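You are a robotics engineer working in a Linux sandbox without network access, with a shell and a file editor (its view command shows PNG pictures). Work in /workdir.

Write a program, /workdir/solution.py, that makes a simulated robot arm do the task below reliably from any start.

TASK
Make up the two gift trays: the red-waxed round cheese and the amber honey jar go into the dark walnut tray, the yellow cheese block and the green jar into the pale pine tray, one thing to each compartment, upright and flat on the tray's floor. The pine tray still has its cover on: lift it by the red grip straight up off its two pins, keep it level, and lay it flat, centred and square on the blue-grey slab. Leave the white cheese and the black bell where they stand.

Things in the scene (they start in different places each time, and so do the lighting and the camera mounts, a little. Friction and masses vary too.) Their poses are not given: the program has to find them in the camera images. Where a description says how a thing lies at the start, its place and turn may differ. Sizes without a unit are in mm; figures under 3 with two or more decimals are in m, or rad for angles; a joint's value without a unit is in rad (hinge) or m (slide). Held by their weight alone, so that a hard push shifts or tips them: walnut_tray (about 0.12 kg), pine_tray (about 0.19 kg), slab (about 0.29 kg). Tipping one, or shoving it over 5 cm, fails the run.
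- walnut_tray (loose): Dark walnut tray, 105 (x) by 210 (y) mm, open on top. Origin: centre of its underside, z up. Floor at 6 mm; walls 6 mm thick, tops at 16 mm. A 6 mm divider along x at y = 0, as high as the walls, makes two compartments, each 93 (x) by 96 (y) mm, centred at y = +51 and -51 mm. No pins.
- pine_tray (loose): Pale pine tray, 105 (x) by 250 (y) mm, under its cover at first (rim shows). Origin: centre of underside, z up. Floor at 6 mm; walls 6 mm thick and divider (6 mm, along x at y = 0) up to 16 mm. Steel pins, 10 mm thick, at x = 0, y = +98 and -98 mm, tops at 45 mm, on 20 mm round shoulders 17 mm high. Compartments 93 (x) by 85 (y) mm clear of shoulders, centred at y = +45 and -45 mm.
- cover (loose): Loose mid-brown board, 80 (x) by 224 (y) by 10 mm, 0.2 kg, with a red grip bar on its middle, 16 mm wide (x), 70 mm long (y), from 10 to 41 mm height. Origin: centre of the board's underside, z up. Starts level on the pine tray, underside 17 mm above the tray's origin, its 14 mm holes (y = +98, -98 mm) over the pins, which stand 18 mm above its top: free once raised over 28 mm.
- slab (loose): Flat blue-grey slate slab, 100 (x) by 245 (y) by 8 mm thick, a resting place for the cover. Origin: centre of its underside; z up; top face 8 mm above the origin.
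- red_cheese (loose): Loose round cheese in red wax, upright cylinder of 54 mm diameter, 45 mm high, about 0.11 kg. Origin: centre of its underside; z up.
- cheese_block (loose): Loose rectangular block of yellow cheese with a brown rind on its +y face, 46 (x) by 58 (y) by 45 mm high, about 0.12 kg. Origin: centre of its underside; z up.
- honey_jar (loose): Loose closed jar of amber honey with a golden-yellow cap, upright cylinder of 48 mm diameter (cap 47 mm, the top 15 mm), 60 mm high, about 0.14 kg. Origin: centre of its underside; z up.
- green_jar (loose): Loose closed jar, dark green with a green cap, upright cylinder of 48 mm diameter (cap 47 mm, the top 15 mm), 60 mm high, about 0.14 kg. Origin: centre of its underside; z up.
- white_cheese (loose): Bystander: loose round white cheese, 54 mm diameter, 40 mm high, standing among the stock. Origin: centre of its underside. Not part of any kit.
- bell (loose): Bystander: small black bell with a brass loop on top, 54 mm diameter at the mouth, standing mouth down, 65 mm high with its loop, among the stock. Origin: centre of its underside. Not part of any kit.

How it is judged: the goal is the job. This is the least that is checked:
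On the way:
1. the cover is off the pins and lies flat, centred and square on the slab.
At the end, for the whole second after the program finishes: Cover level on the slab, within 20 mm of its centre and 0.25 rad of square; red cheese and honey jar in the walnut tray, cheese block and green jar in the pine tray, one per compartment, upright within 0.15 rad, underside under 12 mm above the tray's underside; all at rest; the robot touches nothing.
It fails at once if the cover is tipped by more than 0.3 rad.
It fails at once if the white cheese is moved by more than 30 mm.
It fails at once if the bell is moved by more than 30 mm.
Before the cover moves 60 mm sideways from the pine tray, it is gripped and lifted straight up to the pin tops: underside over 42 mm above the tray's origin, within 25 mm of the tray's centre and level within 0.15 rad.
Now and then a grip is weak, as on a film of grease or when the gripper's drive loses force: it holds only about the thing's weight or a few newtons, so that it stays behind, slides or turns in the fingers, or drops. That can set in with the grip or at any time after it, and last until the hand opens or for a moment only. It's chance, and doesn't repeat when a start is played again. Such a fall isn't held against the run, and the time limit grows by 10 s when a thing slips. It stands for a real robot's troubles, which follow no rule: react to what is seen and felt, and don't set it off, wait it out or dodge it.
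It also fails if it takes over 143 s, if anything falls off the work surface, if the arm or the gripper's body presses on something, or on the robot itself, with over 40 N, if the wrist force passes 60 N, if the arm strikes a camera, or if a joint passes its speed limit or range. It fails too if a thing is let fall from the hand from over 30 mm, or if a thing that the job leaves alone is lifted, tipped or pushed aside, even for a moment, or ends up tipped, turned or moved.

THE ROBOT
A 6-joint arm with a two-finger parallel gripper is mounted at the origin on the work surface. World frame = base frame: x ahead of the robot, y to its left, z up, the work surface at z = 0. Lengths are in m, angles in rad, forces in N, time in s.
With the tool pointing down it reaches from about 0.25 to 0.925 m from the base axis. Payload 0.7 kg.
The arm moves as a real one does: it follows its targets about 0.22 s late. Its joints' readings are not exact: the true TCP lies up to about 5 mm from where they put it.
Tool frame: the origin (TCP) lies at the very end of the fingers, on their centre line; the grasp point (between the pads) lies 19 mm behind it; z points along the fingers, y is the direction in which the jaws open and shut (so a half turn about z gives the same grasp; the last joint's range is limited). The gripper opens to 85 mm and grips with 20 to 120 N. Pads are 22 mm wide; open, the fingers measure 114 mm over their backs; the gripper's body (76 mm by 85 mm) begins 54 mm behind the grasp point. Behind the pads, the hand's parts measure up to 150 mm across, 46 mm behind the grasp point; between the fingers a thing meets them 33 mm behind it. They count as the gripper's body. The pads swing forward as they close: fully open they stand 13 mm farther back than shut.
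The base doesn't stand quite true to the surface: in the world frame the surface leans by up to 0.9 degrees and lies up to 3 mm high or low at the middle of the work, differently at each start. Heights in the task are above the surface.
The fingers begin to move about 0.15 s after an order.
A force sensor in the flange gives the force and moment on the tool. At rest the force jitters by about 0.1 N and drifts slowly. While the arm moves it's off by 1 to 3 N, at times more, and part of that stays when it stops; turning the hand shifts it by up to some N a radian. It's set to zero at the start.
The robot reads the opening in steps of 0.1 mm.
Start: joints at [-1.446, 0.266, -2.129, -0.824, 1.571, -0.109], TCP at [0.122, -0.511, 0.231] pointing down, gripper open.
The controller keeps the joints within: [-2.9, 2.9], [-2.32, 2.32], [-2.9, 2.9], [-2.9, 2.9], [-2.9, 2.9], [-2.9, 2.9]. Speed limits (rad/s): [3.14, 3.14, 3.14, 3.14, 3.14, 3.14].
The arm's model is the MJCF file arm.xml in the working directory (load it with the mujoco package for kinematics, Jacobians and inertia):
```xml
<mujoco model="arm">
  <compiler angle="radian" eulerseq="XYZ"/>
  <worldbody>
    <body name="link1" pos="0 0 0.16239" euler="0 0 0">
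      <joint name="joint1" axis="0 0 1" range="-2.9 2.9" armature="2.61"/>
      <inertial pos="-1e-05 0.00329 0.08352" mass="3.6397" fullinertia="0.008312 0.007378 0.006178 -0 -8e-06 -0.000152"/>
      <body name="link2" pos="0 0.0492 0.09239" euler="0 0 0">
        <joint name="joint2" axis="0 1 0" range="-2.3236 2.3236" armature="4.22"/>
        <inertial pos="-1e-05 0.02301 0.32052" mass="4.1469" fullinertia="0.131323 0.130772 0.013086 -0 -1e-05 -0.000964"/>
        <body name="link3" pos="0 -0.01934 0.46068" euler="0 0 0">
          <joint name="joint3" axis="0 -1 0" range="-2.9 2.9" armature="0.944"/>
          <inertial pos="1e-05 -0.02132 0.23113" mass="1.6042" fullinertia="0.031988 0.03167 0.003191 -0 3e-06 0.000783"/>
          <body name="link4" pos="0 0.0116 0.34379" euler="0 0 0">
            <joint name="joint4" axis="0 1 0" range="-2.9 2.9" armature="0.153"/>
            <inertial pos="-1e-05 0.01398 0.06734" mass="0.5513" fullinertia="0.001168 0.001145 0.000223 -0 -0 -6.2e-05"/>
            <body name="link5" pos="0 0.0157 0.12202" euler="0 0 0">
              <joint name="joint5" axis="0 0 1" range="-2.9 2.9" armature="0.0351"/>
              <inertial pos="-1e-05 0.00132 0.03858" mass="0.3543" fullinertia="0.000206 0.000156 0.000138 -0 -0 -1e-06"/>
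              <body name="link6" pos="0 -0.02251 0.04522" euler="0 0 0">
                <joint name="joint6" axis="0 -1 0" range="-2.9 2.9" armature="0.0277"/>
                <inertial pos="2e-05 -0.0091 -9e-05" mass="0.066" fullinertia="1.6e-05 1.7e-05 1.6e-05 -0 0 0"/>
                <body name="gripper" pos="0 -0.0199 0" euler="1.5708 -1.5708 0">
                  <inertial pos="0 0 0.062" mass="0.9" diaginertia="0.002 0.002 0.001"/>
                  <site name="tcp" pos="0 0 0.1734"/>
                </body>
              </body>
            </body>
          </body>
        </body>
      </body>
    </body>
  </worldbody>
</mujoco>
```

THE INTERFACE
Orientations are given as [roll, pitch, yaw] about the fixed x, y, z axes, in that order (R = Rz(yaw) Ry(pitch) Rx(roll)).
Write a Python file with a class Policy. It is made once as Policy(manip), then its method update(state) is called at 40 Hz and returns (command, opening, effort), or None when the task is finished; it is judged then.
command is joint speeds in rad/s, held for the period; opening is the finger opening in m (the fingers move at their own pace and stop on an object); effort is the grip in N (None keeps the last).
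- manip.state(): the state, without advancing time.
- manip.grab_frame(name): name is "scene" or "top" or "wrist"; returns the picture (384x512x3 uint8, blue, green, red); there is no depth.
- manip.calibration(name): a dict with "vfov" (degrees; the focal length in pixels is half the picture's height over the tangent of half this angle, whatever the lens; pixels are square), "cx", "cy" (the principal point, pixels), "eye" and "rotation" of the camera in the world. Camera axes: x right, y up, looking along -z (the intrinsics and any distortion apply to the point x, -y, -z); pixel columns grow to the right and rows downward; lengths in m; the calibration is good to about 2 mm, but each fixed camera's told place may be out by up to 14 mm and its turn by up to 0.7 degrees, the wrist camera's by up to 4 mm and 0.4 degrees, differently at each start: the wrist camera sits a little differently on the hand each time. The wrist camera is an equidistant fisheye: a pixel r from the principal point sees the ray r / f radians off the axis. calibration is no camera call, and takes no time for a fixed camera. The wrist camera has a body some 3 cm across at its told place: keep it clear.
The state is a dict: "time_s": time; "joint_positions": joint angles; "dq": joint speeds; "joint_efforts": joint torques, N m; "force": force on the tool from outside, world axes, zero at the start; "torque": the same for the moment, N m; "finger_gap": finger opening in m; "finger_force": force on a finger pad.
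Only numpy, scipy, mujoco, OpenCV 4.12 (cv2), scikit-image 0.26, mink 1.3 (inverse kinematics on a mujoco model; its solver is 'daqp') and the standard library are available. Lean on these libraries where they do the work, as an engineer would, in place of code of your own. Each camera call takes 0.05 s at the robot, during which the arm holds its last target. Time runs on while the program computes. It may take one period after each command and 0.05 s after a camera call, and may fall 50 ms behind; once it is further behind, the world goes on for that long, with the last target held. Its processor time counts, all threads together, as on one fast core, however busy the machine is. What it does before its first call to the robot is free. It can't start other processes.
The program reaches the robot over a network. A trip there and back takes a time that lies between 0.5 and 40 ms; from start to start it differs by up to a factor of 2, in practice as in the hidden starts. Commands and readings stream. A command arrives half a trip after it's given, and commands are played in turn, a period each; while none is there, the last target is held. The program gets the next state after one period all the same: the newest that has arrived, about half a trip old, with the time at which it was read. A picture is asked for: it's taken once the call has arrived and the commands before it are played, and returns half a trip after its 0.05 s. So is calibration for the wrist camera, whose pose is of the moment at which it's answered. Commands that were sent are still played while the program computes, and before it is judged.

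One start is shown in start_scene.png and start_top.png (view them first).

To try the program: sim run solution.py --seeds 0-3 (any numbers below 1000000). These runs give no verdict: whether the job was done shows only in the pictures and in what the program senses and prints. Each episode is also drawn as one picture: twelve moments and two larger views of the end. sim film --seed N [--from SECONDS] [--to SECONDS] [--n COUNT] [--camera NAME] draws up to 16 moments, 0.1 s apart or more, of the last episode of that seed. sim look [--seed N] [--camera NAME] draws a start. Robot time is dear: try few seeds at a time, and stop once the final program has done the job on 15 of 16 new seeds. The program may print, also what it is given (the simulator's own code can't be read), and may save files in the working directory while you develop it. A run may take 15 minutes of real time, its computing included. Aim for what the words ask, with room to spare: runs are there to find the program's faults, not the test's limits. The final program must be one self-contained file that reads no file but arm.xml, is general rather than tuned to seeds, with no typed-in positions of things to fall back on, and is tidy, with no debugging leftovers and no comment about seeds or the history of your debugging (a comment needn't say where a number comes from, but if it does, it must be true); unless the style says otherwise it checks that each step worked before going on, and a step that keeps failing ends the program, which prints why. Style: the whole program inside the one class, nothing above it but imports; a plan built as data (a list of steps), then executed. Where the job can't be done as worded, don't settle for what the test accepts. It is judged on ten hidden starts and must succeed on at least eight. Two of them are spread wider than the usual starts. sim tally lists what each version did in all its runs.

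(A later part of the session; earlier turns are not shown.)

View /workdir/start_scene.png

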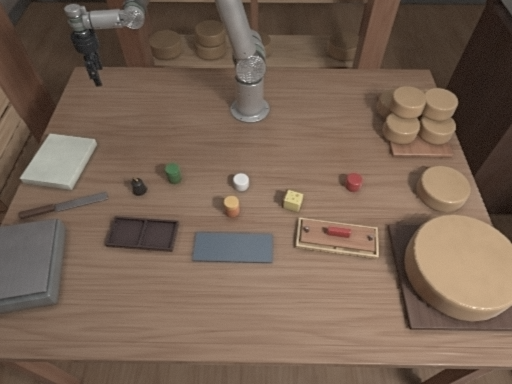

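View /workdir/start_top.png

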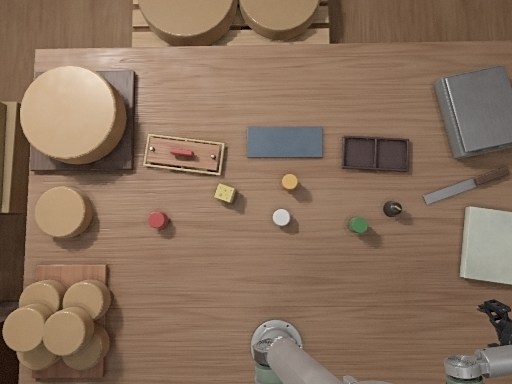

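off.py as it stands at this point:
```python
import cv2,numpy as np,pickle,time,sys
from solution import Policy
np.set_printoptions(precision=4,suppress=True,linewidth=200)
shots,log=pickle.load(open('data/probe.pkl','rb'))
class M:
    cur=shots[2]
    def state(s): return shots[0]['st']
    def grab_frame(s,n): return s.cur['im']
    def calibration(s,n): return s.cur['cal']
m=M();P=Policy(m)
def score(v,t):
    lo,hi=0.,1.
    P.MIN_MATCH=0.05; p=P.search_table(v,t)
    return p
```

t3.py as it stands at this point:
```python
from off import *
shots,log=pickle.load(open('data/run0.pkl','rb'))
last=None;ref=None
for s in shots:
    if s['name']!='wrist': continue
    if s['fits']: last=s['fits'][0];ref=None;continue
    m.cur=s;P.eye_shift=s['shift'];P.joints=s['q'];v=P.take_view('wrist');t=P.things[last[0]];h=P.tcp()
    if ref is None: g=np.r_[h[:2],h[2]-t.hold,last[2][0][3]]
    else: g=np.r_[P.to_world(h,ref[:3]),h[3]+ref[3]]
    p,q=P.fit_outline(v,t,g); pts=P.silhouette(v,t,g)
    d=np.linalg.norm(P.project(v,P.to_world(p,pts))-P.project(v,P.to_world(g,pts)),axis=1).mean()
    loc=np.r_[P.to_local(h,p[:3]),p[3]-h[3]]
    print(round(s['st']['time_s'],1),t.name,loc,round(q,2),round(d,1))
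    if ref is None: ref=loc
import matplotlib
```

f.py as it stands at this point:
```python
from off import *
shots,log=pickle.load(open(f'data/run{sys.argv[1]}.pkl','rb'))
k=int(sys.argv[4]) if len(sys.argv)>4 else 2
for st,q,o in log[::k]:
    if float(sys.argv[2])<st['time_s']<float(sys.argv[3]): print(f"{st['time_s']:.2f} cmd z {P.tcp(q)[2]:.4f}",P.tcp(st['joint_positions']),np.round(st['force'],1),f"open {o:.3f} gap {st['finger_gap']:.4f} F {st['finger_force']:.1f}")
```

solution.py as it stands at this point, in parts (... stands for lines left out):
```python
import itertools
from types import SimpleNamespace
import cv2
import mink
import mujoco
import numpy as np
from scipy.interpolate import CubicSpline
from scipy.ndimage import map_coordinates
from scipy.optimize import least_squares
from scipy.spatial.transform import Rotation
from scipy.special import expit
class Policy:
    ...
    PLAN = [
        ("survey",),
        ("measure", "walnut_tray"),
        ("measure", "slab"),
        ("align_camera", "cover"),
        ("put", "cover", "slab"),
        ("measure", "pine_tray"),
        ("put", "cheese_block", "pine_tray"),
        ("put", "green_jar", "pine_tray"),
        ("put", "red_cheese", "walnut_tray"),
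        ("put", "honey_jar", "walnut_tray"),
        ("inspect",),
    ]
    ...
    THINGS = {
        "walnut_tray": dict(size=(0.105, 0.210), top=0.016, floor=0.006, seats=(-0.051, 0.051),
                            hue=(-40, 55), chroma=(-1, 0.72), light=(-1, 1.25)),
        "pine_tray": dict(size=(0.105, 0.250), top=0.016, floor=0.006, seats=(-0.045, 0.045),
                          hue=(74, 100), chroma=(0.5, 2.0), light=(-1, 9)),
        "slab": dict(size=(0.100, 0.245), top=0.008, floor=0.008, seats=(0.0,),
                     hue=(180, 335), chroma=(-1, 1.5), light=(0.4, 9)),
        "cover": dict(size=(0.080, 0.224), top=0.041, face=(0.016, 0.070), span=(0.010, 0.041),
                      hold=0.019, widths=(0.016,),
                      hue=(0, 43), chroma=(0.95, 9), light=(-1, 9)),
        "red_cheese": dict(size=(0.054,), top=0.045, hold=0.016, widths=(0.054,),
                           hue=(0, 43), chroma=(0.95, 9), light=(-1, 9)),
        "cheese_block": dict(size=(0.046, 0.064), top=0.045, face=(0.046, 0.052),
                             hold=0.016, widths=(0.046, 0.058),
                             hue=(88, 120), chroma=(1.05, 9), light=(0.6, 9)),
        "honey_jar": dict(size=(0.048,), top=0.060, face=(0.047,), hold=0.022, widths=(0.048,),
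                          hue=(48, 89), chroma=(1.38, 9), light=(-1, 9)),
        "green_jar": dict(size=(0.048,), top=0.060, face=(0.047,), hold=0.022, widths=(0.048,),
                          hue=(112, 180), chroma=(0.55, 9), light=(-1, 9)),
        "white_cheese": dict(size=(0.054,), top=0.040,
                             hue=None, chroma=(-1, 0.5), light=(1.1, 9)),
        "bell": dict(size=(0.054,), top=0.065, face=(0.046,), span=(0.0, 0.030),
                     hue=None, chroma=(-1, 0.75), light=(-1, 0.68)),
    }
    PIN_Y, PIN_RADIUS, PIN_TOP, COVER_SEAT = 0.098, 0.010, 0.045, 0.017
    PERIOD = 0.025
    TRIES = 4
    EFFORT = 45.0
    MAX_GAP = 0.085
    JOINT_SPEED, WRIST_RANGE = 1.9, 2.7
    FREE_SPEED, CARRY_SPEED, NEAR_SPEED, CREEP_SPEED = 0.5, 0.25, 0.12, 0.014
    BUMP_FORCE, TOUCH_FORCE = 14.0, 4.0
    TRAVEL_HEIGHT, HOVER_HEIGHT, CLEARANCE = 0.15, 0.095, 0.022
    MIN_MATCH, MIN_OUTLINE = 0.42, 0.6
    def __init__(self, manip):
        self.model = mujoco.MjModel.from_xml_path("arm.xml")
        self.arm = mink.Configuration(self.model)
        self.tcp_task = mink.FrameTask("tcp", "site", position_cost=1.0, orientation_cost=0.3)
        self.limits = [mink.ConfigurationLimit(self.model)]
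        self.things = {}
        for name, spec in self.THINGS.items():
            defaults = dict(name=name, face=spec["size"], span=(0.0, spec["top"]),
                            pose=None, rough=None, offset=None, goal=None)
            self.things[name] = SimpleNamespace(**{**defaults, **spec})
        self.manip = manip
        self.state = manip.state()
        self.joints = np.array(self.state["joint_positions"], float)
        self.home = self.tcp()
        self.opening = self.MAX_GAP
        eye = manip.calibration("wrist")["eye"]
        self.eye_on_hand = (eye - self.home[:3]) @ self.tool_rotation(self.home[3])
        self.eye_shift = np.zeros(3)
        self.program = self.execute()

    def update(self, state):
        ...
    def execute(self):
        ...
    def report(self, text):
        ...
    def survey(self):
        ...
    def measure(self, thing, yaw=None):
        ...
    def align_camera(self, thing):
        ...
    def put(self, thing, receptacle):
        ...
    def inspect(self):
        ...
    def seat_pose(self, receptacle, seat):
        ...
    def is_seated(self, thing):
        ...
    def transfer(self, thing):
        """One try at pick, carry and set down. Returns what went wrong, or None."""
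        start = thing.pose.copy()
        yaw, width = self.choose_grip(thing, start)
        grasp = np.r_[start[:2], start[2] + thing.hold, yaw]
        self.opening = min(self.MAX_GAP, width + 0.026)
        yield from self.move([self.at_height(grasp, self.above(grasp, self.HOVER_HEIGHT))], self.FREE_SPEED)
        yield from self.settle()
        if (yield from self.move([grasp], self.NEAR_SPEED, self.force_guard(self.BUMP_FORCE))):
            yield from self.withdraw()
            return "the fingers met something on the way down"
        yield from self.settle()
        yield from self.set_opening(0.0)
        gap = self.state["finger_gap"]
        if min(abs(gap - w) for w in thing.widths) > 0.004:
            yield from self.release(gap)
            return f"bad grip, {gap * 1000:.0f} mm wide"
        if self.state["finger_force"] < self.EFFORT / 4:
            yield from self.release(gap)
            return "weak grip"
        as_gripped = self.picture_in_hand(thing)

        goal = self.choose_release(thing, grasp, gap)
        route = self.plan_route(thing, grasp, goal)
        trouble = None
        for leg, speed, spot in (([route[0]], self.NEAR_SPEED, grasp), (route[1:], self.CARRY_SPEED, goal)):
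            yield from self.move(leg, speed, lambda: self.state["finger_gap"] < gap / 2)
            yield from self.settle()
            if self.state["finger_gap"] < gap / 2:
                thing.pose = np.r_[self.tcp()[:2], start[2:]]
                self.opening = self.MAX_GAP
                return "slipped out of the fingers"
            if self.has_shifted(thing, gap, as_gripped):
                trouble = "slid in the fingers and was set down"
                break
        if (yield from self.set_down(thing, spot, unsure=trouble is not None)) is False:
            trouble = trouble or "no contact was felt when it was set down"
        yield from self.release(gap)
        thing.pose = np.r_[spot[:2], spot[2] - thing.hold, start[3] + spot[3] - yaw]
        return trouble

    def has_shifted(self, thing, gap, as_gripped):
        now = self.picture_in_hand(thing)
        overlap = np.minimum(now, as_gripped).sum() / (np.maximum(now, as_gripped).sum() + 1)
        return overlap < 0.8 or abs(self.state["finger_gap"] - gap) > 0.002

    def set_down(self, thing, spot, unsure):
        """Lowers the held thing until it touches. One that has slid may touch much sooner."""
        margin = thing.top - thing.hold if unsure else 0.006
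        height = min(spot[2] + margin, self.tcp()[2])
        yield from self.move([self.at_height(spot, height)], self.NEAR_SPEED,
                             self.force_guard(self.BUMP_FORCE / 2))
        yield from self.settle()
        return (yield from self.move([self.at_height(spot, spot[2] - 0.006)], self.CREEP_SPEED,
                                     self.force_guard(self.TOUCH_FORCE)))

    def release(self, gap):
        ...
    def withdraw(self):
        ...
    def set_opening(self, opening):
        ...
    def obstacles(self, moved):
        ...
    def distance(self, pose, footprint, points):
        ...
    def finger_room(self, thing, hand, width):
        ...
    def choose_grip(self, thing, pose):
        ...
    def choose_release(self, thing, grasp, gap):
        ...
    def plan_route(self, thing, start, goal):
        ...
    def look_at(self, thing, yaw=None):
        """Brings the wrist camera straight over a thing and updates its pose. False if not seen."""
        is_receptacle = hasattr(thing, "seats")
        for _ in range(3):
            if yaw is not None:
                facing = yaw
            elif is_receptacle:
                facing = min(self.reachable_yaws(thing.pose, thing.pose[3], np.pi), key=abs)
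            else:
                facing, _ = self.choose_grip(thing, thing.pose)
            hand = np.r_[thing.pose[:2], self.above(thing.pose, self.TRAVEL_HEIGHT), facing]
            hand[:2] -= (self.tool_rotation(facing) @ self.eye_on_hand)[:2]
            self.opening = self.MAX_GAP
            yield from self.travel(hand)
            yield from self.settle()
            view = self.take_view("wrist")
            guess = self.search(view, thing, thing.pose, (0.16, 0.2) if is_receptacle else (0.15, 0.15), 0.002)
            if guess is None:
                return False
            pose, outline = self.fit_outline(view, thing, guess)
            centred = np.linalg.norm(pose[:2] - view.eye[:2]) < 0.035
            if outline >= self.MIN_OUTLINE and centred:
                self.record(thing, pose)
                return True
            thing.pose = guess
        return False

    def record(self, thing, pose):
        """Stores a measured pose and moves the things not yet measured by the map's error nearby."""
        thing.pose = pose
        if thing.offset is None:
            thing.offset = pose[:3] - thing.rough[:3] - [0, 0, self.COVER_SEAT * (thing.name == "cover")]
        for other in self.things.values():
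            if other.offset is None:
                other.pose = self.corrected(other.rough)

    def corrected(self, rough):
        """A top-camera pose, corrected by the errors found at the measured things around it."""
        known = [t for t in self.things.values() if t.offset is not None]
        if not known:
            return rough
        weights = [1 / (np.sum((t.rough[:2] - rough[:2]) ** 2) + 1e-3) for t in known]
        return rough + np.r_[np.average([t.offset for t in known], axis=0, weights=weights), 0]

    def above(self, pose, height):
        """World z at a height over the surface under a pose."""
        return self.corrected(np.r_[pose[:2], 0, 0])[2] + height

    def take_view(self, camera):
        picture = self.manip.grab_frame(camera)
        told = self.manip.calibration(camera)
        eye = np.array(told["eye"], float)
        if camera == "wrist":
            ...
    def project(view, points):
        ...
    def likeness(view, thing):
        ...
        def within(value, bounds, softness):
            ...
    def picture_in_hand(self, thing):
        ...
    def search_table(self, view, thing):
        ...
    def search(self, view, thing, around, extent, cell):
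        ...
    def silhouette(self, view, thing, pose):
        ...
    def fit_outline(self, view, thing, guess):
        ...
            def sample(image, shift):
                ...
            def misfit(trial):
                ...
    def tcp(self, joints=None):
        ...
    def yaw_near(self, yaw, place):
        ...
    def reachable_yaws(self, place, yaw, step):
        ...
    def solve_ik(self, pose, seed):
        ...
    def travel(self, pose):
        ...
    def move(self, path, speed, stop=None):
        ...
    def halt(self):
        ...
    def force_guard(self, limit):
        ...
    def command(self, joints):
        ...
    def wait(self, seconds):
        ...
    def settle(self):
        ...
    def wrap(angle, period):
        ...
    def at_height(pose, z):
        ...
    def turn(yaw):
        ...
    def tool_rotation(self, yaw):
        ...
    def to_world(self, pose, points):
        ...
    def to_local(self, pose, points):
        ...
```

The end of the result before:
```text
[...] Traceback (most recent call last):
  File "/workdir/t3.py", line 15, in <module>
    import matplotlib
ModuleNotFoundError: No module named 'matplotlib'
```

```bash
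cd /workdir; python3 - <<'E'
import re
s=open('solution.py').read()
def rep(a,b):
    global s
    assert a in s,a; s=s.replace(a,b)
def func(name,new):
    global s
    m=re.search(r'    def %s\(.*?(?=\n    def |\n    @|\n    # ---)'%name,s,re.S); assert m,name
    s=s[:m.start()]+new+s[m.end():]
rep("face=(0.016, 0.070), span=(0.010, 0.041),\n                      hold=0.019","face=(0.0155, 0.068), span=(0.010, 0.041),\n                      hold=0.020")
rep('top=0.045, hold=0.016, widths=(0.054,),','top=0.045, face=(0.0525,), hold=0.016, widths=(0.054,),')
rep("face=(0.046, 0.052)","face=(0.045, 0.051)")
rep("face=(0.047,)","face=(0.0465,)")
rep("hue=(0, 43), chroma=(0.95, 9)","hue=(0, 46), chroma=(0.8, 9)")
func('record','''    def record(self, thing, pose):
        """Stores a measured pose, and moves the things not yet measured by the map's error nearby."""
        if thing.offset is None:
            thing.offset = pose[:2] - thing.rough[:2]
            surface = pose[2] - self.COVER_SEAT * (thing.name == "cover")
            self.soundings.append((*pose[:2], surface, 0.0015 if thing.seats else 0.004))
            for other in self.things.values():
                if other.offset is None:
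                    other.pose = self.corrected(other.rough)
        # Apparent size tells a small thing's height only roughly, so it counts only if clearly perched.
        rest = self.support_height(thing, pose)
        thing.pose = pose if pose[2] > rest + 0.011 else self.at_height(pose, rest)

    def support_height(self, thing, pose):
        """World z of what a thing at this place would rest on."""
        for other in self.things.values():
            if other.seats and not thing.seats and self.distance(other.pose, other.size, pose) < 0:
                on_pins = thing.name == "cover" and other.name == "pine_tray"
                return self.above(pose, self.COVER_SEAT if on_pins else other.floor)
        return self.above(pose, 0.0)
''')
func('corrected','''    def corrected(self, rough):
        """A top-camera pose, corrected by the errors found at the measured things around it."""
        known = [t for t in self.things.values() if t.offset is not None]
        if not known:
            return rough
        weights = [1 / (np.sum((t.rough[:2] - rough[:2]) ** 2) + 1e-3) for t in known]
        place = rough[:2] + np.average([t.offset for t in known], axis=0, weights=weights)
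        return np.r_[place, self.above(place, 0.0), rough[3]]
''')
func('above','''    def above(self, place, height):
        """World z at a height over the surface, a nearly level plane fitted to the soundings."""
        if not self.soundings:
            return height
        x, y, z, doubt = np.transpose(self.soundings)
        rows = np.c_[x - place[0], y - place[1], np.ones_like(x)] / doubt[:, None]
        level = np.eye(2, 3) / 0.01
        return np.linalg.lstsq(np.r_[rows, level], np.r_[z / doubt, 0, 0], rcond=None)[0][2] + height
''')
rep('pose=None, rough=None','seats=(),\n                            pose=None, rough=None'.replace('seats=(),\n                            ','seats=(), '))
rep('        is_receptacle = hasattr(thing, "seats")\n','')
rep('is_receptacle','thing.seats')
rep("        self.eye_shift = np.zeros(3)\n","        self.eye_shift = np.zeros(3)\n        self.soundings = []\n")
func('picture_in_hand','''    def pose_in_hand(self, thing, expected):
        """Measures the held thing. Its poses are relative to the hand; also returns the fit's share."""
        view = self.take_view("wrist")
        hand = self.tcp(self.state["joint_positions"])
        pose, outline = self.fit_outline(view, thing, np.r_[self.to_world(hand, expected[:3]), hand[3] + expected[3]])
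        return np.r_[self.to_local(hand, pose[:3]), pose[3] - hand[3]], outline
''')
func('has_shifted','''    def has_shifted(self, thing, gap, as_gripped):
        before, outline_before = as_gripped
        now, outline = self.pose_in_hand(thing, before)
        return (np.linalg.norm(now[:3] - before[:3]) > 0.006 or outline < outline_before / 3
                or abs(self.state["finger_gap"] - gap) > 0.002)
''')
rep("self.picture_in_hand(thing)","self.pose_in_hand(thing, np.array([0, 0, -thing.hold, start[3] - yaw]))")
rep("for leg, speed, spot in (([route[0]], self.NEAR_SPEED, grasp)","lift_speed = self.NEAR_SPEED / 2 if thing.name == \"cover\" else self.NEAR_SPEED\n        for leg, speed, spot in (([route[0]], lift_speed, grasp)")
rep("self.at_height(spot, spot[2] - 0.006)","self.at_height(spot, spot[2] - 0.008)")
rep("else 0.006\n","else 0.005\n")
open('solution.py','w').write(s)
E
cat > t3.py <<'E'
from off import *
shots,log=pickle.load(open(f'data/run{sys.argv[1]}.pkl','rb'))
last=None;ref=None;A=[]
for s in shots[:42]:
    if s['name']!='wrist': continue
    if s['fits']: last=s['fits'][0];ref=None;continue
    m.cur=s;P.eye_shift=s['shift'];P.joints=s['q'];P.state=s['st'];t=P.things[last[0]];h=P.tcp()
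    r=P.pose_in_hand(t,np.array([0,0,-t.hold,last[2][0][3]-h[3]]) if ref is None else ref[0])
    if ref is None: ref=r
    out=[]
    for d in ([0,0,.01],[0,0,.02],[0,0,.03],[.01,0,0]):
        g=ref[0]+np.r_[d,0];x=P.pose_in_hand(t,g);out.append((round(1000*float(np.linalg.norm((x[0]-g)[:3]))),float(x[1])))
    print(round(s['st']['time_s'],1),t.name,round(1000*np.linalg.norm((r[0]-ref[0])[:3]),1),r[1],out)
E
python3 t3.py 0
```

```text
17.1 cover 0.0 0.8 [(10, 0.8), (20, 0.81), (29, 0.87), (10, 0.87)]
18.2 cover 0.6 0.8 [(10, 0.84), (20, 0.84), (29, 0.83), (10, 0.84)]
20.9 cover 0.8 0.77 [(10, 0.76), (20, 0.76), (30, 0.79), (11, 0.76)]
33.1 cheese_block 0.0 0.71 [(10, 0.71), (20, 0.7), (5, 0.18), (10, 0.71)]
34.5 cheese_block 0.9 0.8 [(9, 0.83), (19, 0.81), (5, 0.18), (10, 0.81)]
37.1 cheese_block 0.7 0.94 [(10, 0.94), (20, 0.94), (30, 0.93), (10, 0.94)]
48.2 green_jar 0.0 0.65 [(9, 0.67), (16, 0.59), (18, 0.07), (9, 0.67)]
49.6 green_jar 1.1 0.67 [(11, 0.65), (21, 0.66), (31, 0.67), (10, 0.65)]
51.2 green_jar 2.9 0.71 [(12, 0.69), (5, 0.27), (31, 0.71), (11, 0.67)]
60.6 red_cheese 0.0 0.36 [(10, 0.36), (19, 0.4), (12, 0.4), (10, 0.35)]
62.2 red_cheese 0.5 0.34 [(10, 0.39), (20, 0.38), (27, 0.45), (10, 0.36)]
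65.3 red_cheese 0.9 0.33 [(11, 0.35), (20, 0.41), (32, 0.33), (10, 0.35)]
75.3 honey_jar 0.0 0.53 [(9, 0.46), (20, 0.51), (28, 0.45), (10, 0.47)]
76.9 honey_jar 2.2 0.54 [(8, 0.47), (54, 0.34), (27, 0.32), (9, 0.52)]
80.5 honey_jar 1.2 0.71 [(10, 0.68), (20, 0.71), (30, 0.68), (9, 0.68)]
95.7 cheese_block 0.0 0.49 [(10, 0.49), (20, 0.53), (20, 0.19), (10, 0.49)]
97.2 cheese_block 0.4 0.52 [(10, 0.5), (20, 0.48), (18, 0.26), (10, 0.49)]
98.1 cheese_block 3.8 0.55 [(14, 0.55), (30, 0.26), (17, 0.18), (12, 0.56)]
109.5 cover 0.0 0.71 [(10, 0.71), (20, 0.71), (30, 0.72), (10, 0.71)]
110.5 cover 0.5 0.76 [(10, 0.76), (20, 0.77), (30, 0.7), (10, 0.76)]
```

```bash
cd /workdir; sed -i 's|outline_before / 3|outline_before / 2|' solution.py; cat solution.py wrap.txt > dev.py; sim run dev.py --seeds 1-4
```

```text
seed 1: ran (89.4 s, 4.97 s of it while the program computed)
  peaks (forces smoothed over 0.04 s; joint_speed as a share of its limit): {'wrist_N': 12.95, 'joint_speed': 0.59}
  printed:
    [  4.2 s]    fit walnut_tray [ 0.6709  0.0351 -0.003   0.1399] q=0.94 was [0.661 0.045 0.    0.105]
    [  6.3 s]    fit slab [ 0.6257 -0.3241 -0.0048  0.0154] q=1.00 was [ 0.623 -0.319 -0.003 -0.   ]
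    [  8.7 s]    fit cover [ 0.5071  0.2416  0.0173 -0.0158] q=0.90 was [ 0.512  0.247 -0.003 -0.105]
    [ 11.8 s]    fit cover [ 0.5143  0.2442  0.0152 -0.033 ] q=0.90 was [ 0.507  0.242  0.015 -0.016]
    [ 12.9 s]    fit cover [ 0.5109  0.2427  0.0155 -0.0169] q=0.95 was [ 0.514  0.244  0.015 -0.033]
    [ 15.9 s]    fit cover [ 0.5114  0.2425  0.0139 -0.0243] q=0.68 was [ 0.511  0.243  0.015 -0.017]
    [ 17.7 s]    fit cover [ 0.5111  0.2424  0.0816 -0.0249] q=0.67 was [ 0.511  0.243  0.015 -0.017]
    [ 17.7 s]    shifted=False gap 0.0150->0.0150 F=45.8
    [ 21.0 s]    fit cover [ 0.6263 -0.3238  0.0824  0.0085] q=0.55 was [ 0.511  0.243  0.015 -0.017]
    [ 21.0 s]    shifted=False gap 0.0150->0.0150 F=45.8
    [ 22.9 s]    touch True dz=2.4
    [ 25.1 s]    fit cover [ 0.6273 -0.3248  0.0057  0.0115] q=0.98 was [ 0.626 -0.324  0.003  0.015]
    [ 25.1 s] cover is in place: off by [ 1.6 -0.7 -0.1] mm
    [ 27.3 s]    fit pine_tray [ 5.101e-01  2.438e-01  3.000e-04 -1.830e-02] q=1.00 was [ 0.507  0.242 -0.002 -0.105]
    [ 29.1 s]    fit cheese_block [ 0.4613 -0.0396  0.0015  0.8353] q=1.00 was [ 0.457 -0.037 -0.002  0.838]
    [ 32.3 s]    fit cheese_block [ 0.4626 -0.0404  0.0015  0.8313] q=0.64 was [ 0.461 -0.04  -0.002  0.835]
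    [ 33.6 s]    fit cheese_block [ 0.4611 -0.0399  0.0681  0.8331] q=0.62 was [ 0.461 -0.04  -0.002  0.835]
    [ 33.6 s]    shifted=False gap 0.0453->0.0453 F=46.5
    [ 35.9 s]    fit cheese_block [ 0.5092  0.1978  0.0689 -0.019 ] q=0.59 was [ 0.461 -0.04  -0.002  0.835]
    [ 35.9 s]    shifted=False gap 0.0453->0.0453 F=46.3
    [ 38.0 s]    touch True dz=-1.4
    [ 40.2 s]    fit cheese_block [ 0.5112  0.2015  0.0035 -0.0068] q=1.00 was [ 0.509  0.199  0.006 -0.018]
    [ 40.2 s] cheese_block is in place: off by [ 1.8  2.8 -0.1] mm
    [ 41.9 s]    fit green_jar [ 0.4807  0.4651 -0.0028  0.1892] q=0.98 was [0.48  0.462 0.002 0.   ]
    [ 44.9 s]    fit green_jar [ 0.4813  0.4638 -0.0013  0.1074] q=0.58 was [0.481 0.465 0.001 0.189]
    [ 46.2 s]    fit green_jar [0.4806 0.4643 0.0685 0.2911] q=0.58 was [0.481 0.465 0.001 0.189]
    [ 46.2 s]    shifted=False gap 0.0462->0.0462 F=46.6
    [ 47.9 s]    fit green_jar [0.5106 0.2842 0.0748 0.4603] q=0.58 was [0.481 0.465 0.001 0.189]
    [ 47.9 s]    shifted=False gap 0.0462->0.0462 F=46.6
    [ 49.5 s]    touch True dz=4.6
    [ 51.7 s]    fit green_jar [ 0.5133  0.2892  0.0051 -0.0677] q=0.99 was [0.511 0.289 0.006 0.171]
    [ 51.7 s] green_jar is in place: off by [ 2.3  0.5 -0. ] mm
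    [ 54.4 s]    fit red_cheese [ 0.506  -0.4697 -0.0059  0.0157] q=0.96 was [ 0.502 -0.462 -0.004  0.   ]
    [ 57.4 s]    fit red_cheese [ 0.5065 -0.4689 -0.0045 -0.4187] q=0.68 was [ 0.506 -0.47  -0.005  0.016]
    [ 58.9 s]    fit red_cheese [ 0.5062 -0.4667  0.0813 -0.4723] q=0.73 was [ 0.506 -0.47  -0.005  0.016]
    [ 58.9 s]    shifted=False gap 0.0518->0.0517 F=47.1
    [ 61.8 s]    fit red_cheese [ 0.6777 -0.0146  0.0843 -0.6012] q=0.74 was [ 0.506 -0.47  -0.005  0.016]
    [ 61.8 s]    shifted=False gap 0.0518->0.0517 F=47.1
    [ 64.2 s]    touch True dz=-3.2
    [ 66.3 s]    fit red_cheese [ 0.6793 -0.0144  0.0007  0.0902] q=1.00 was [ 0.678 -0.015  0.003  0.33 ]
    [ 66.3 s] red_cheese is in place: off by [1.3 0.8 0.1] mm
    [ 68.3 s]    fit honey_jar [ 0.3973 -0.3111 -0.0008 -0.1048] q=1.00 was [ 0.395 -0.306 -0.003  0.   ]
    [ 71.3 s]    fit honey_jar [ 0.3977 -0.3095 -0.0022 -0.1975] q=0.48 was [ 0.397 -0.311 -0.003 -0.105]
    [ 72.9 s]    fit honey_jar [ 0.3967 -0.309   0.0838 -0.501 ] q=0.64 was [ 0.397 -0.311 -0.003 -0.105]
    [ 72.9 s]    shifted=False gap 0.0465->0.0465 F=46.3
    [ 75.9 s]    fit honey_jar [ 0.6634  0.0871  0.086  -0.1912] q=0.63 was [ 0.397 -0.311 -0.003 -0.105]
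    [ 75.9 s]    shifted=False gap 0.0465->0.0465 F=46.3
    [ 78.2 s]    touch True dz=-2.9
    [ 80.3 s]    fit honey_jar [0.6654 0.0873 0.0029 0.1033] q=1.00 was [ 0.664  0.086  0.003 -0.139]
    [ 80.3 s] honey_jar is in place: off by [1.8 1.4 0.6] mm
    [ 81.6 s]    fit honey_jar [ 0.6654  0.0872  0.0013 -0.0189] q=1.00 was [0.665 0.087 0.004 0.103]
    [ 81.6 s] honey_jar is in place: off by [1.8 1.3 0.6] mm
    [ 83.1 s]    fit cheese_block [ 0.5108  0.2014  0.0019 -0.0093] q=1.00 was [ 0.511  0.201  0.006 -0.007]
    [ 83.1 s] cheese_block is in place: off by [ 1.5  2.7 -0.4] mm
    [ 84.4 s]    fit green_jar [ 0.5134  0.2889  0.0083 -0.0923] q=0.99 was [ 0.513  0.289  0.006 -0.068]
    [ 84.4 s] green_jar is in place: off by [2.4 0.2 0. ] mm
    [ 86.1 s]    fit red_cheese [ 0.6796 -0.015  -0.0022 -0.0409] q=1.00 was [ 0.679 -0.014  0.003  0.09 ]
    [ 86.1 s] red_cheese is in place: off by [1.6 0.1 0. ] mm
    [ 87.8 s]    fit cover [ 0.6274 -0.3253  0.0059  0.0162] q=0.99 was [ 0.627 -0.325  0.003  0.011]
    [ 87.8 s] cover is in place: off by [ 1.7 -1.3  0.3] mm
    [ 88.1 s] finished: the cover is on the slab and both trays are made up
    shift [0.00163159 0.00344418 0.        ]
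    saved 2
seed 2: ran (88.58 s, 4.83 s of it while the program computed)
  peaks (forces smoothed over 0.04 s; joint_speed as a share of its limit): {'wrist_N': 10.6, 'joint_speed': 0.59}
  printed:
    [  3.6 s]    fit walnut_tray [ 0.5455 -0.3992 -0.0071 -0.1192] q=1.00 was [ 0.556 -0.399  0.    -0.105]
    [  6.2 s]    fit slab [ 0.5767  0.2396 -0.0023 -0.0982] q=0.96 was [ 0.585  0.24  -0.007 -0.105]
    [  8.8 s]    fit cover [ 0.6283 -0.0696  0.0096 -0.1269] q=0.99 was [ 0.628 -0.069 -0.005 -0.105]
    [ 11.8 s]    fit cover [ 0.6278 -0.0627  0.011  -0.1235] q=1.00 was [ 0.628 -0.07   0.012 -0.127]
    [ 12.8 s]    fit cover [ 0.628  -0.0664  0.0096 -0.1291] q=0.99 was [ 0.628 -0.063  0.012 -0.123]
    [ 15.8 s]    fit cover [ 0.6291 -0.0669  0.0133 -0.1281] q=0.89 was [ 0.628 -0.066  0.012 -0.129]
    [ 17.7 s]    fit cover [ 0.6288 -0.0668  0.0837 -0.1285] q=0.90 was [ 0.628 -0.066  0.012 -0.129]
    [ 17.7 s]    shifted=False gap 0.0151->0.0151 F=45.2
    [ 20.0 s]    fit cover [ 0.5776  0.2387  0.0845 -0.0983] q=0.86 was [ 0.628 -0.066  0.012 -0.129]
    [ 20.0 s]    shifted=False gap 0.0151->0.0151 F=45.2
    [ 22.0 s]    touch True dz=1.6
    [ 24.2 s]    fit cover [ 0.5789  0.2406  0.0045 -0.1022] q=0.99 was [ 0.577  0.24   0.005 -0.098]
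    [ 24.2 s] cover is in place: off by [ 2.1  1.2 -0.2] mm
    [ 26.6 s]    fit pine_tray [ 0.6287 -0.0662 -0.0017 -0.131 ] q=1.00 was [ 0.628 -0.07  -0.005 -0.105]
    [ 29.0 s]    fit cheese_block [ 0.4071 -0.2564 -0.0034 -0.357 ] q=1.00 was [ 0.402 -0.255 -0.006 -0.419]
    [ 32.2 s]    fit cheese_block [ 0.4069 -0.2563 -0.0047 -0.3612] q=0.96 was [ 0.407 -0.256 -0.005 -0.357]
    [ 33.7 s]    fit cheese_block [ 0.4066 -0.2561  0.0772 -0.3624] q=0.98 was [ 0.407 -0.256 -0.005 -0.357]
    [ 33.7 s]    shifted=False gap 0.0453->0.0453 F=46.5
    [ 35.8 s]    fit cheese_block [ 0.6223 -0.1107  0.0783 -0.1366] q=0.91 was [ 0.407 -0.256 -0.005 -0.357]
    [ 35.8 s]    shifted=False gap 0.0453->0.0453 F=46.5
    [ 37.9 s]    touch True dz=0.5
    [ 40.1 s]    fit cheese_block [ 6.246e-01 -1.111e-01 -3.000e-04 -1.304e-01] q=0.99 was [ 0.623 -0.111  0.002 -0.131]
    [ 40.1 s] cheese_block is in place: off by [ 1.8  0.  -0.3] mm
    [ 42.2 s]    fit green_jar [ 0.4606  0.1809 -0.0006  0.0597] q=1.00 was [ 0.456  0.18  -0.002  0.   ]
    [ 45.4 s]    fit green_jar [ 0.46    0.1813 -0.0017  0.1099] q=0.68 was [ 0.461  0.181 -0.002  0.06 ]
    [ 47.0 s]    fit green_jar [ 0.4586  0.1809  0.0832 -0.1196] q=0.66 was [ 0.461  0.181 -0.002  0.06 ]
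    [ 47.0 s]    shifted=False gap 0.0464->0.0464 F=46.4
    [ 49.1 s]    fit green_jar [ 0.634  -0.0224  0.085   1.1768] q=0.63 was [ 0.461  0.181 -0.002  0.06 ]
    [ 49.1 s]    shifted=False gap 0.0464->0.0464 F=46.4
    [ 51.2 s]    touch True dz=0.5
    [ 53.4 s]    fit green_jar [ 0.6358 -0.0233  0.002  -0.1584] q=1.00 was [ 0.635 -0.022  0.002  1.15 ]
    [ 53.4 s] green_jar is in place: off by [ 1.4 -1.5  0.3] mm
    [ 55.0 s]    fit red_cheese [ 0.4298 -0.0397 -0.0074  0.238 ] q=0.96 was [ 0.426 -0.039 -0.004  0.   ]
    [ 58.1 s]    fit red_cheese [ 0.4297 -0.0414 -0.0069  0.3732] q=0.67 was [ 0.43  -0.04  -0.004  0.238]
    [ 59.7 s]    fit red_cheese [ 0.4291 -0.0416  0.0732  0.2804] q=0.77 was [ 0.43  -0.04  -0.004  0.238]
    [ 59.7 s]    shifted=False gap 0.0517->0.0517 F=47.0
    [ 62.4 s]    fit red_cheese [ 0.5508 -0.3498  0.0755  0.3115] q=0.74 was [ 0.43  -0.04  -0.004  0.238]
    [ 62.4 s]    shifted=False gap 0.0517->0.0517 F=47.0
    [ 64.5 s]    touch True dz=0.3
    [ 66.7 s]    fit red_cheese [ 5.527e-01 -3.496e-01 -5.000e-04 -2.119e-01] q=0.98 was [ 0.552 -0.349 -0.001  0.293]
    [ 66.7 s] red_cheese is in place: off by [ 1.2 -0.9  1.3] mm
    [ 68.4 s]    fit honey_jar [ 0.4478 -0.1566 -0.0054 -0.0008] q=1.00 was [ 0.447 -0.156 -0.005  0.   ]
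    [ 71.5 s]    fit honey_jar [ 0.4474 -0.1562 -0.0036  0.4121] q=0.98 was [ 0.448 -0.157 -0.005 -0.001]
    [ 73.0 s]    fit honey_jar [ 0.4474 -0.156   0.0678  0.9395] q=0.95 was [ 0.448 -0.157 -0.005 -0.001]
    [ 73.0 s]    shifted=False gap 0.0464->0.0464 F=46.4
    [ 75.4 s]    fit honey_jar [ 0.5388 -0.4499  0.0685  0.8641] q=0.98 was [ 0.448 -0.157 -0.005 -0.001]
    [ 75.4 s]    shifted=False gap 0.0464->0.0464 F=46.4
    [ 77.6 s]    touch True dz=-0.6
    [ 79.8 s]    fit honey_jar [ 0.5405 -0.4516 -0.001  -0.0244] q=1.00 was [ 0.539 -0.45  -0.001  0.055]
    [ 79.8 s] honey_jar is in place: off by [ 1.2 -1.7  0.6] mm
    [ 81.0 s]    fit honey_jar [ 0.5405 -0.4511 -0.0017  0.0097] q=1.00 was [ 0.54  -0.452 -0.001 -0.024]
    [ 81.0 s] honey_jar is in place: off by [ 1.2 -1.1  0.6] mm
    [ 82.3 s]    fit red_cheese [ 0.5529 -0.3487 -0.0029 -0.1501] q=1.00 was [ 0.553 -0.35   0.    -0.212]
    [ 82.3 s] red_cheese is in place: off by [ 1.4 -0.   1.3] mm
    [ 83.9 s]    fit cheese_block [ 6.248e-01 -1.103e-01  5.000e-04 -1.332e-01] q=1.00 was [ 0.625 -0.111  0.002 -0.13 ]
    [ 83.9 s] cheese_block is in place: off by [ 1.9  0.8 -0.3] mm
    [ 85.3 s]    fit green_jar [ 0.6359 -0.023   0.0027 -0.1062] q=1.00 was [ 0.636 -0.023  0.003 -0.158]
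    [ 85.3 s] green_jar is in place: off by [ 1.5 -1.2  0.3] mm
    [ 86.9 s]    fit cover [ 0.5787  0.2414  0.0047 -0.1013] q=0.98 was [ 0.579  0.241  0.005 -0.102]
    [ 86.9 s] cover is in place: off by [1.8 2.  0.8] mm
    [ 87.1 s] finished: the cover is on the slab and both trays are made up
    shift [ 0.00339861 -0.000572    0.        ]
    saved 1
seed 3: ran (91.32 s, 5.08 s of it while the program computed)
  peaks (forces smoothed over 0.04 s; joint_speed as a share of its limit): {'wrist_N': 8.97, 'joint_speed': 0.59}
  printed:
    [  4.1 s]    fit walnut_tray [ 0.6564 -0.115   0.0013  0.0222] q=0.86 was [ 0.655 -0.132  0.    -0.   ]
    [  5.8 s]    fit slab [ 0.4796 -0.2824 -0.0044  0.0123] q=0.92 was [ 0.479 -0.277  0.001 -0.   ]
    [  8.1 s]    fit cover [ 0.6121  0.1762  0.0159 -0.0978] q=0.95 was [ 0.617  0.18   0.002 -0.105]
    [ 11.1 s]    fit cover [ 0.6136  0.1758  0.0151 -0.0951] q=0.91 was [ 0.612  0.176  0.018 -0.098]
    [ 12.0 s]    fit cover [ 0.6128  0.1757  0.0153 -0.0992] q=0.96 was [ 0.614  0.176  0.018 -0.095]
    [ 15.0 s]    fit cover [ 0.613   0.1757  0.0153 -0.1027] q=0.68 was [ 0.613  0.176  0.018 -0.099]
    [ 16.5 s]    fit cover [ 0.6125  0.1758  0.0643 -0.1048] q=0.66 was [ 0.613  0.176  0.018 -0.099]
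    [ 16.5 s]    shifted=False gap 0.0148->0.0148 F=46.6
    [ 20.0 s]    fit cover [ 0.4801 -0.2829  0.065   0.0081] q=0.79 was [ 0.613  0.176  0.018 -0.099]
    [ 20.0 s]    shifted=False gap 0.0148->0.0148 F=46.5
    [ 21.8 s]    touch True dz=1.7
    [ 24.0 s]    fit cover [ 4.810e-01 -2.833e-01  4.000e-04  1.450e-02] q=0.90 was [ 0.48  -0.282  0.005  0.012]
    [ 24.0 s] cover is in place: off by [ 1.5 -0.8  0.1] mm
    [ 26.0 s]    fit pine_tray [ 0.6139  0.1771  0.0018 -0.0946] q=1.00 was [ 0.612  0.176  0.001 -0.105]
    [ 27.9 s]    fit cheese_block [ 5.3290e-01 -1.0710e-01 -5.0000e-04  1.4193e+00] q=1.00 was [ 5.360e-01 -1.050e-01 -1.000e-03  1.361e+00]
    [ 31.1 s]    fit cheese_block [ 0.5321 -0.1072 -0.0024  1.4211] q=0.84 was [ 5.330e-01 -1.070e-01 -1.000e-03  1.419e+00]
    [ 32.6 s]    fit cheese_block [ 0.5308 -0.1068  0.0834  1.4295] q=0.85 was [ 5.330e-01 -1.070e-01 -1.000e-03  1.419e+00]
    [ 32.6 s]    shifted=False gap 0.0452->0.0452 F=46.7
    [ 34.7 s]    fit cheese_block [ 0.6098  0.1322  0.0868 -0.0975] q=0.58 was [ 5.330e-01 -1.070e-01 -1.000e-03  1.419e+00]
    [ 34.7 s]    shifted=False gap 0.0452->0.0452 F=46.6
    [ 36.7 s]    touch True dz=0.8
    [ 38.9 s]    fit cheese_block [ 0.6115  0.1345  0.0031 -0.1005] q=0.99 was [ 0.61   0.132  0.008 -0.095]
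    [ 38.9 s] cheese_block is in place: off by [ 1.5  2.4 -0.3] mm
    [ 40.5 s]    fit green_jar [ 0.4374  0.1099 -0.0012 -0.29  ] q=1.00 was [ 0.437  0.112 -0.001  0.   ]
    [ 43.6 s]    fit green_jar [ 0.4376  0.1087 -0.0021 -0.5034] q=0.60 was [ 0.437  0.11  -0.001 -0.29 ]
    [ 45.2 s]    fit green_jar [ 0.4368  0.1082  0.0841 -0.9943] q=0.58 was [ 0.437  0.11  -0.001 -0.29 ]
    [ 45.2 s]    shifted=False gap 0.0462->0.0462 F=46.5
    [ 47.1 s]    fit green_jar [ 0.6175  0.2165  0.0924 -0.4014] q=0.58 was [ 0.437  0.11  -0.001 -0.29 ]
    [ 47.1 s]    shifted=True gap 0.0462->0.0462 F=46.4
    [ 51.2 s]    touch True dz=1.1
    [ 52.3 s] green_jar: slid in the fingers and was set down
    [ 53.4 s]    fit green_jar [ 0.6193  0.2222  0.0102 -0.2098] q=0.99 was [ 0.618  0.222  0.008 -0.21 ]
    [ 53.4 s] green_jar is in place: off by [1.1 0.4 0.4] mm
    [ 56.0 s]    fit red_cheese [ 0.3491 -0.4275 -0.0062  0.0923] q=0.99 was [ 0.346 -0.426 -0.005  0.   ]
    [ 59.1 s]    fit red_cheese [ 0.3498 -0.4255 -0.0111  0.113 ] q=0.69 was [ 0.349 -0.428 -0.006  0.092]
    [ 60.5 s]    fit red_cheese [ 0.3489 -0.4247  0.0619  0.0085] q=0.71 was [ 0.349 -0.428 -0.006  0.092]
    [ 60.5 s]    shifted=False gap 0.0514->0.0514 F=46.9
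    [ 63.4 s]    fit red_cheese [ 0.6575 -0.1648  0.0631  0.1761] q=0.70 was [ 0.349 -0.428 -0.006  0.092]
    [ 63.4 s]    shifted=False gap 0.0514->0.0514 F=46.9
    [ 65.5 s]    touch True dz=-0.5
    [ 67.6 s]    fit red_cheese [ 0.6589 -0.1647  0.0018  0.1793] q=0.96 was [ 0.657 -0.166  0.007  0.289]
    [ 67.6 s] red_cheese is in place: off by [ 1.4  1.3 -1.7] mm
    [ 70.1 s]    fit honey_jar [ 0.3636  0.4028 -0.0019 -0.0047] q=1.00 was [0.365 0.402 0.001 0.   ]
    [ 73.2 s]    fit honey_jar [ 0.3642  0.4032 -0.0036  0.0607] q=0.64 was [ 0.364  0.403 -0.    -0.005]
    [ 74.7 s]    fit honey_jar [ 0.3634  0.4013  0.0831 -0.0868] q=0.75 was [ 0.364  0.403 -0.    -0.005]
    [ 74.7 s]    shifted=False gap 0.0462->0.0462 F=46.3
    [ 77.9 s]    fit honey_jar [ 0.6551 -0.064   0.0823 -0.5901] q=0.78 was [ 0.364  0.403 -0.    -0.005]
    [ 77.9 s]    shifted=False gap 0.0462->0.0462 F=46.3
    [ 80.0 s]    touch True dz=1.2
    [ 82.1 s]    fit honey_jar [ 0.6572 -0.0647  0.0058 -0.0083] q=1.00 was [ 0.655 -0.064  0.007  0.017]
    [ 82.1 s] honey_jar is in place: off by [ 1.9 -0.7 -0.9] mm
    [ 83.4 s]    fit honey_jar [ 0.657  -0.0649  0.0047  0.0476] q=1.00 was [ 0.657 -0.065  0.006 -0.008]
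    [ 83.4 s] honey_jar is in place: off by [ 1.8 -0.9 -0.9] mm
    [ 84.9 s]    fit cheese_block [ 0.6111  0.1344  0.0027 -0.0988] q=0.99 was [ 0.611  0.135  0.007 -0.1  ]
    [ 84.9 s] cheese_block is in place: off by [ 1.2  2.3 -0.5] mm
    [ 86.3 s]    fit green_jar [ 0.6194  0.2219  0.0055 -0.0012] q=1.00 was [ 0.619  0.222  0.008 -0.21 ]
    [ 86.3 s] green_jar is in place: off by [1.2 0.1 0.1] mm
    [ 88.2 s]    fit red_cheese [ 0.6591 -0.1653  0.0019  0.1166] q=0.98 was [ 0.659 -0.165  0.006  0.179]
    [ 88.2 s] red_cheese is in place: off by [ 1.6  0.6 -1.5] mm
    [ 89.7 s]    fit cover [ 0.4807 -0.2839  0.0007  0.0071] q=0.95 was [ 0.481 -0.283  0.005  0.014]
    [ 89.7 s] cover is in place: off by [ 1.1 -1.4 -0. ] mm
    [ 90.0 s] finished: the cover is on the slab and both trays are made up
    shift [-0.0001312   0.00075356  0.        ]
    saved 3
seed 4: ran (101.02 s, 5.08 s of it while the program computed)
  peaks (forces smoothed over 0.04 s; joint_speed as a share of its limit): {'wrist_N': 9.82, 'joint_speed': 0.58}
  printed:
    [  3.5 s]    fit walnut_tray [ 0.5697 -0.3368  0.0006 -0.11  ] q=0.79 was [ 0.55  -0.336  0.    -0.105]
    [  6.0 s]    fit slab [ 0.6366  0.2696 -0.006   0.0018] q=1.00 was [ 0.648  0.26   0.001 -0.   ]
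    [  8.4 s]    fit cover [ 0.6922 -0.0272  0.0125 -0.0847] q=0.96 was [ 0.696 -0.026 -0.003 -0.105]
    [ 11.5 s]    fit cover [ 0.6939 -0.0273  0.0142 -0.0832] q=0.96 was [ 0.692 -0.027  0.014 -0.085]
    [ 12.5 s]    fit cover [ 0.6933 -0.0279  0.0118 -0.0817] q=0.93 was [ 0.694 -0.027  0.014 -0.083]
    [ 15.4 s]    fit cover [ 0.6935 -0.0279  0.0114 -0.0836] q=0.86 was [ 0.693 -0.028  0.014 -0.082]
    [ 17.2 s]    fit cover [ 0.6932 -0.0278  0.0804 -0.0851] q=0.87 was [ 0.693 -0.028  0.014 -0.082]
    [ 17.2 s]    shifted=False gap 0.0151->0.0151 F=45.1
    [ 19.7 s]    fit cover [ 0.6368  0.2687  0.0819 -0.0087] q=0.82 was [ 0.693 -0.028  0.014 -0.082]
    [ 19.7 s]    shifted=False gap 0.0151->0.0151 F=45.1
    [ 21.7 s]    touch True dz=3.2
    [ 23.8 s]    fit cover [0.6382 0.2705 0.0056 0.0054] q=0.98 was [0.637 0.27  0.002 0.002]
    [ 23.8 s] cover is in place: off by [ 1.6  0.9 -0.1] mm
    [ 26.2 s]    fit pine_tray [ 0.6934 -0.0275 -0.0022 -0.0883] q=1.00 was [ 0.692 -0.027 -0.003 -0.105]
    [ 28.7 s]    fit cheese_block [ 0.3538 -0.2777  0.0004 -0.1747] q=0.99 was [ 0.356 -0.272 -0.    -0.209]
    [ 31.9 s]    fit cheese_block [ 0.3544 -0.2751  0.0015 -0.1906] q=0.57 was [ 0.354 -0.278  0.    -0.175]
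    [ 33.2 s]    fit cheese_block [ 0.3544 -0.2752  0.0657 -0.1791] q=0.51 was [ 0.354 -0.278  0.    -0.175]
    [ 33.2 s]    shifted=False gap 0.0454->0.0454 F=46.3
    [ 35.9 s]    fit cheese_block [ 0.6899 -0.0698  0.067  -0.0906] q=0.52 was [ 0.354 -0.278  0.    -0.175]
    [ 35.9 s]    shifted=False gap 0.0454->0.0454 F=46.3
    [ 37.9 s]    touch True dz=-1.0
    [ 40.0 s]    fit cheese_block [ 6.906e-01 -7.270e-02  1.000e-04 -8.020e-02] q=1.00 was [ 0.689 -0.072  0.003 -0.088]
    [ 40.0 s] cheese_block is in place: off by [ 1.3 -0.3  0.4] mm
    [ 42.3 s]    fit green_jar [ 0.4737  0.3985 -0.0033 -0.0036] q=1.00 was [ 0.479  0.399 -0.007  0.   ]
    [ 45.3 s]    fit green_jar [ 4.7660e-01  4.0590e-01 -1.0000e-04 -1.0113e+00] q=0.22 was [ 0.474  0.398 -0.006 -0.004]
    [ 46.8 s]    fit green_jar [ 0.4743  0.399   0.086  -1.2187] q=0.38 was [ 0.474  0.398 -0.006 -0.004]
    [ 46.8 s]    shifted=True gap 0.0465->0.0465 F=46.4
    [ 51.0 s]    touch True dz=1.1
    [ 52.2 s] green_jar: slid in the fingers and was set down
    [ 53.2 s]    fit green_jar [ 0.4745  0.3977 -0.0009  0.0813] q=1.00 was [ 0.474  0.398 -0.006 -0.004]
    [ 56.2 s]    fit green_jar [ 0.4764  0.4024 -0.      0.1537] q=0.37 was [ 0.474  0.398 -0.006  0.081]
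    [ 57.8 s]    fit green_jar [ 0.4752  0.3982  0.0861 -0.078 ] q=0.40 was [ 0.474  0.398 -0.006  0.081]
    [ 57.8 s]    shifted=False gap 0.0465->0.0465 F=46.3
    [ 60.7 s]    fit green_jar [0.6982 0.0189 0.0872 0.2793] q=0.36 was [ 0.474  0.398 -0.006  0.081]
    [ 60.7 s]    shifted=False gap 0.0465->0.0465 F=46.3
    [ 63.1 s]    touch True dz=-3.4
    [ 65.3 s]    fit green_jar [ 0.6993  0.0168  0.0034 -0.0309] q=1.00 was [0.697 0.017 0.003 0.168]
    [ 65.3 s] green_jar is in place: off by [ 2.  -0.3 -0.4] mm
    [ 67.0 s]    fit red_cheese [ 0.4549 -0.1139 -0.0038  0.0145] q=0.92 was [ 0.455 -0.111 -0.001  0.   ]
    [ 70.2 s]    fit red_cheese [ 0.4558 -0.1151 -0.0036 -0.0619] q=0.61 was [ 0.455 -0.114 -0.002  0.015]
    [ 71.3 s]    fit red_cheese [ 0.4563 -0.1153  0.0365 -0.2785] q=0.68 was [ 0.455 -0.114 -0.002  0.015]
    [ 71.3 s]    shifted=False gap 0.0517->0.0517 F=47.0
    [ 73.2 s]    fit red_cheese [ 0.5759 -0.2868  0.0359 -0.1197] q=0.65 was [ 0.455 -0.114 -0.002  0.015]
    [ 73.2 s]    shifted=False gap 0.0517->0.0517 F=47.0
    [ 75.1 s]    touch True dz=-2.7
    [ 77.3 s]    fit red_cheese [ 0.5771 -0.2873  0.0037 -0.0022] q=0.99 was [ 0.575 -0.286  0.007  0.079]
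    [ 77.3 s] red_cheese is in place: off by [ 2.  -1.  -0.9] mm
    [ 79.7 s]    fit honey_jar [0.3927 0.2774 0.0017 0.0009] q=1.00 was [ 0.396  0.278 -0.005  0.   ]
    [ 82.7 s]    fit honey_jar [ 0.3939  0.2743 -0.0126  0.0422] q=0.42 was [ 0.393  0.277 -0.003  0.001]
    [ 84.3 s]    fit honey_jar [0.3923 0.2734 0.0741 0.0401] q=0.46 was [ 0.393  0.277 -0.003  0.001]
    [ 84.3 s]    shifted=False gap 0.0465->0.0465 F=46.3
    [ 88.1 s]    fit honey_jar [ 0.564  -0.3914  0.0756  0.1233] q=0.36 was [ 0.393  0.277 -0.003  0.001]
    [ 88.1 s]    shifted=False gap 0.0465->0.0465 F=46.3
    [ 90.5 s]    touch True dz=-3.4
    [ 92.7 s]    fit honey_jar [ 0.5652 -0.3897  0.0045  0.051 ] q=1.00 was [ 0.564 -0.387  0.007  0.065]
    [ 92.7 s] honey_jar is in place: off by [ 1.4 -2.  -0.1] mm
    [ 93.9 s]    fit honey_jar [ 0.565  -0.3894  0.003  -0.0354] q=1.00 was [ 0.565 -0.39   0.007  0.051]
    [ 93.9 s] honey_jar is in place: off by [ 1.1 -1.8 -0.1] mm
    [ 95.2 s]    fit red_cheese [ 5.772e-01 -2.867e-01  5.000e-04 -4.900e-03] q=1.00 was [ 0.577 -0.287  0.006 -0.002]
    [ 95.2 s] red_cheese is in place: off by [ 2.  -0.4 -0.9] mm
    [ 96.7 s]    fit cheese_block [ 0.6909 -0.072  -0.0007 -0.0847] q=1.00 was [ 0.691 -0.073  0.004 -0.08 ]
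    [ 96.7 s] cheese_block is in place: off by [1.5 0.5 0.2] mm
    [ 97.9 s]    fit green_jar [ 0.6993  0.0171  0.002  -0.0592] q=1.00 was [ 0.699  0.017  0.003 -0.031]
    [ 97.9 s] green_jar is in place: off by [ 1.9 -0.  -0.5] mm
    [ 99.4 s]    fit cover [0.638  0.2715 0.003  0.0119] q=0.99 was [0.638 0.27  0.002 0.005]
    [ 99.4 s] cover is in place: off by [1.4 1.9 0.9] mm
    [ 99.6 s] finished: the cover is on the slab and both trays are made up
    shift [2.89269659e-05 8.52345813e-04 0.00000000e+00]
    saved 4
seed 1 drawn, picture: /workdir/pics/film_6_1.png
seed 2 drawn, picture: /workdir/pics/film_6_2.png
seed 3 drawn, picture: /workdir/pics/film_6_3.png
seed 4 drawn, picture: /workdir/pics/film_6_4.png
4 run
```

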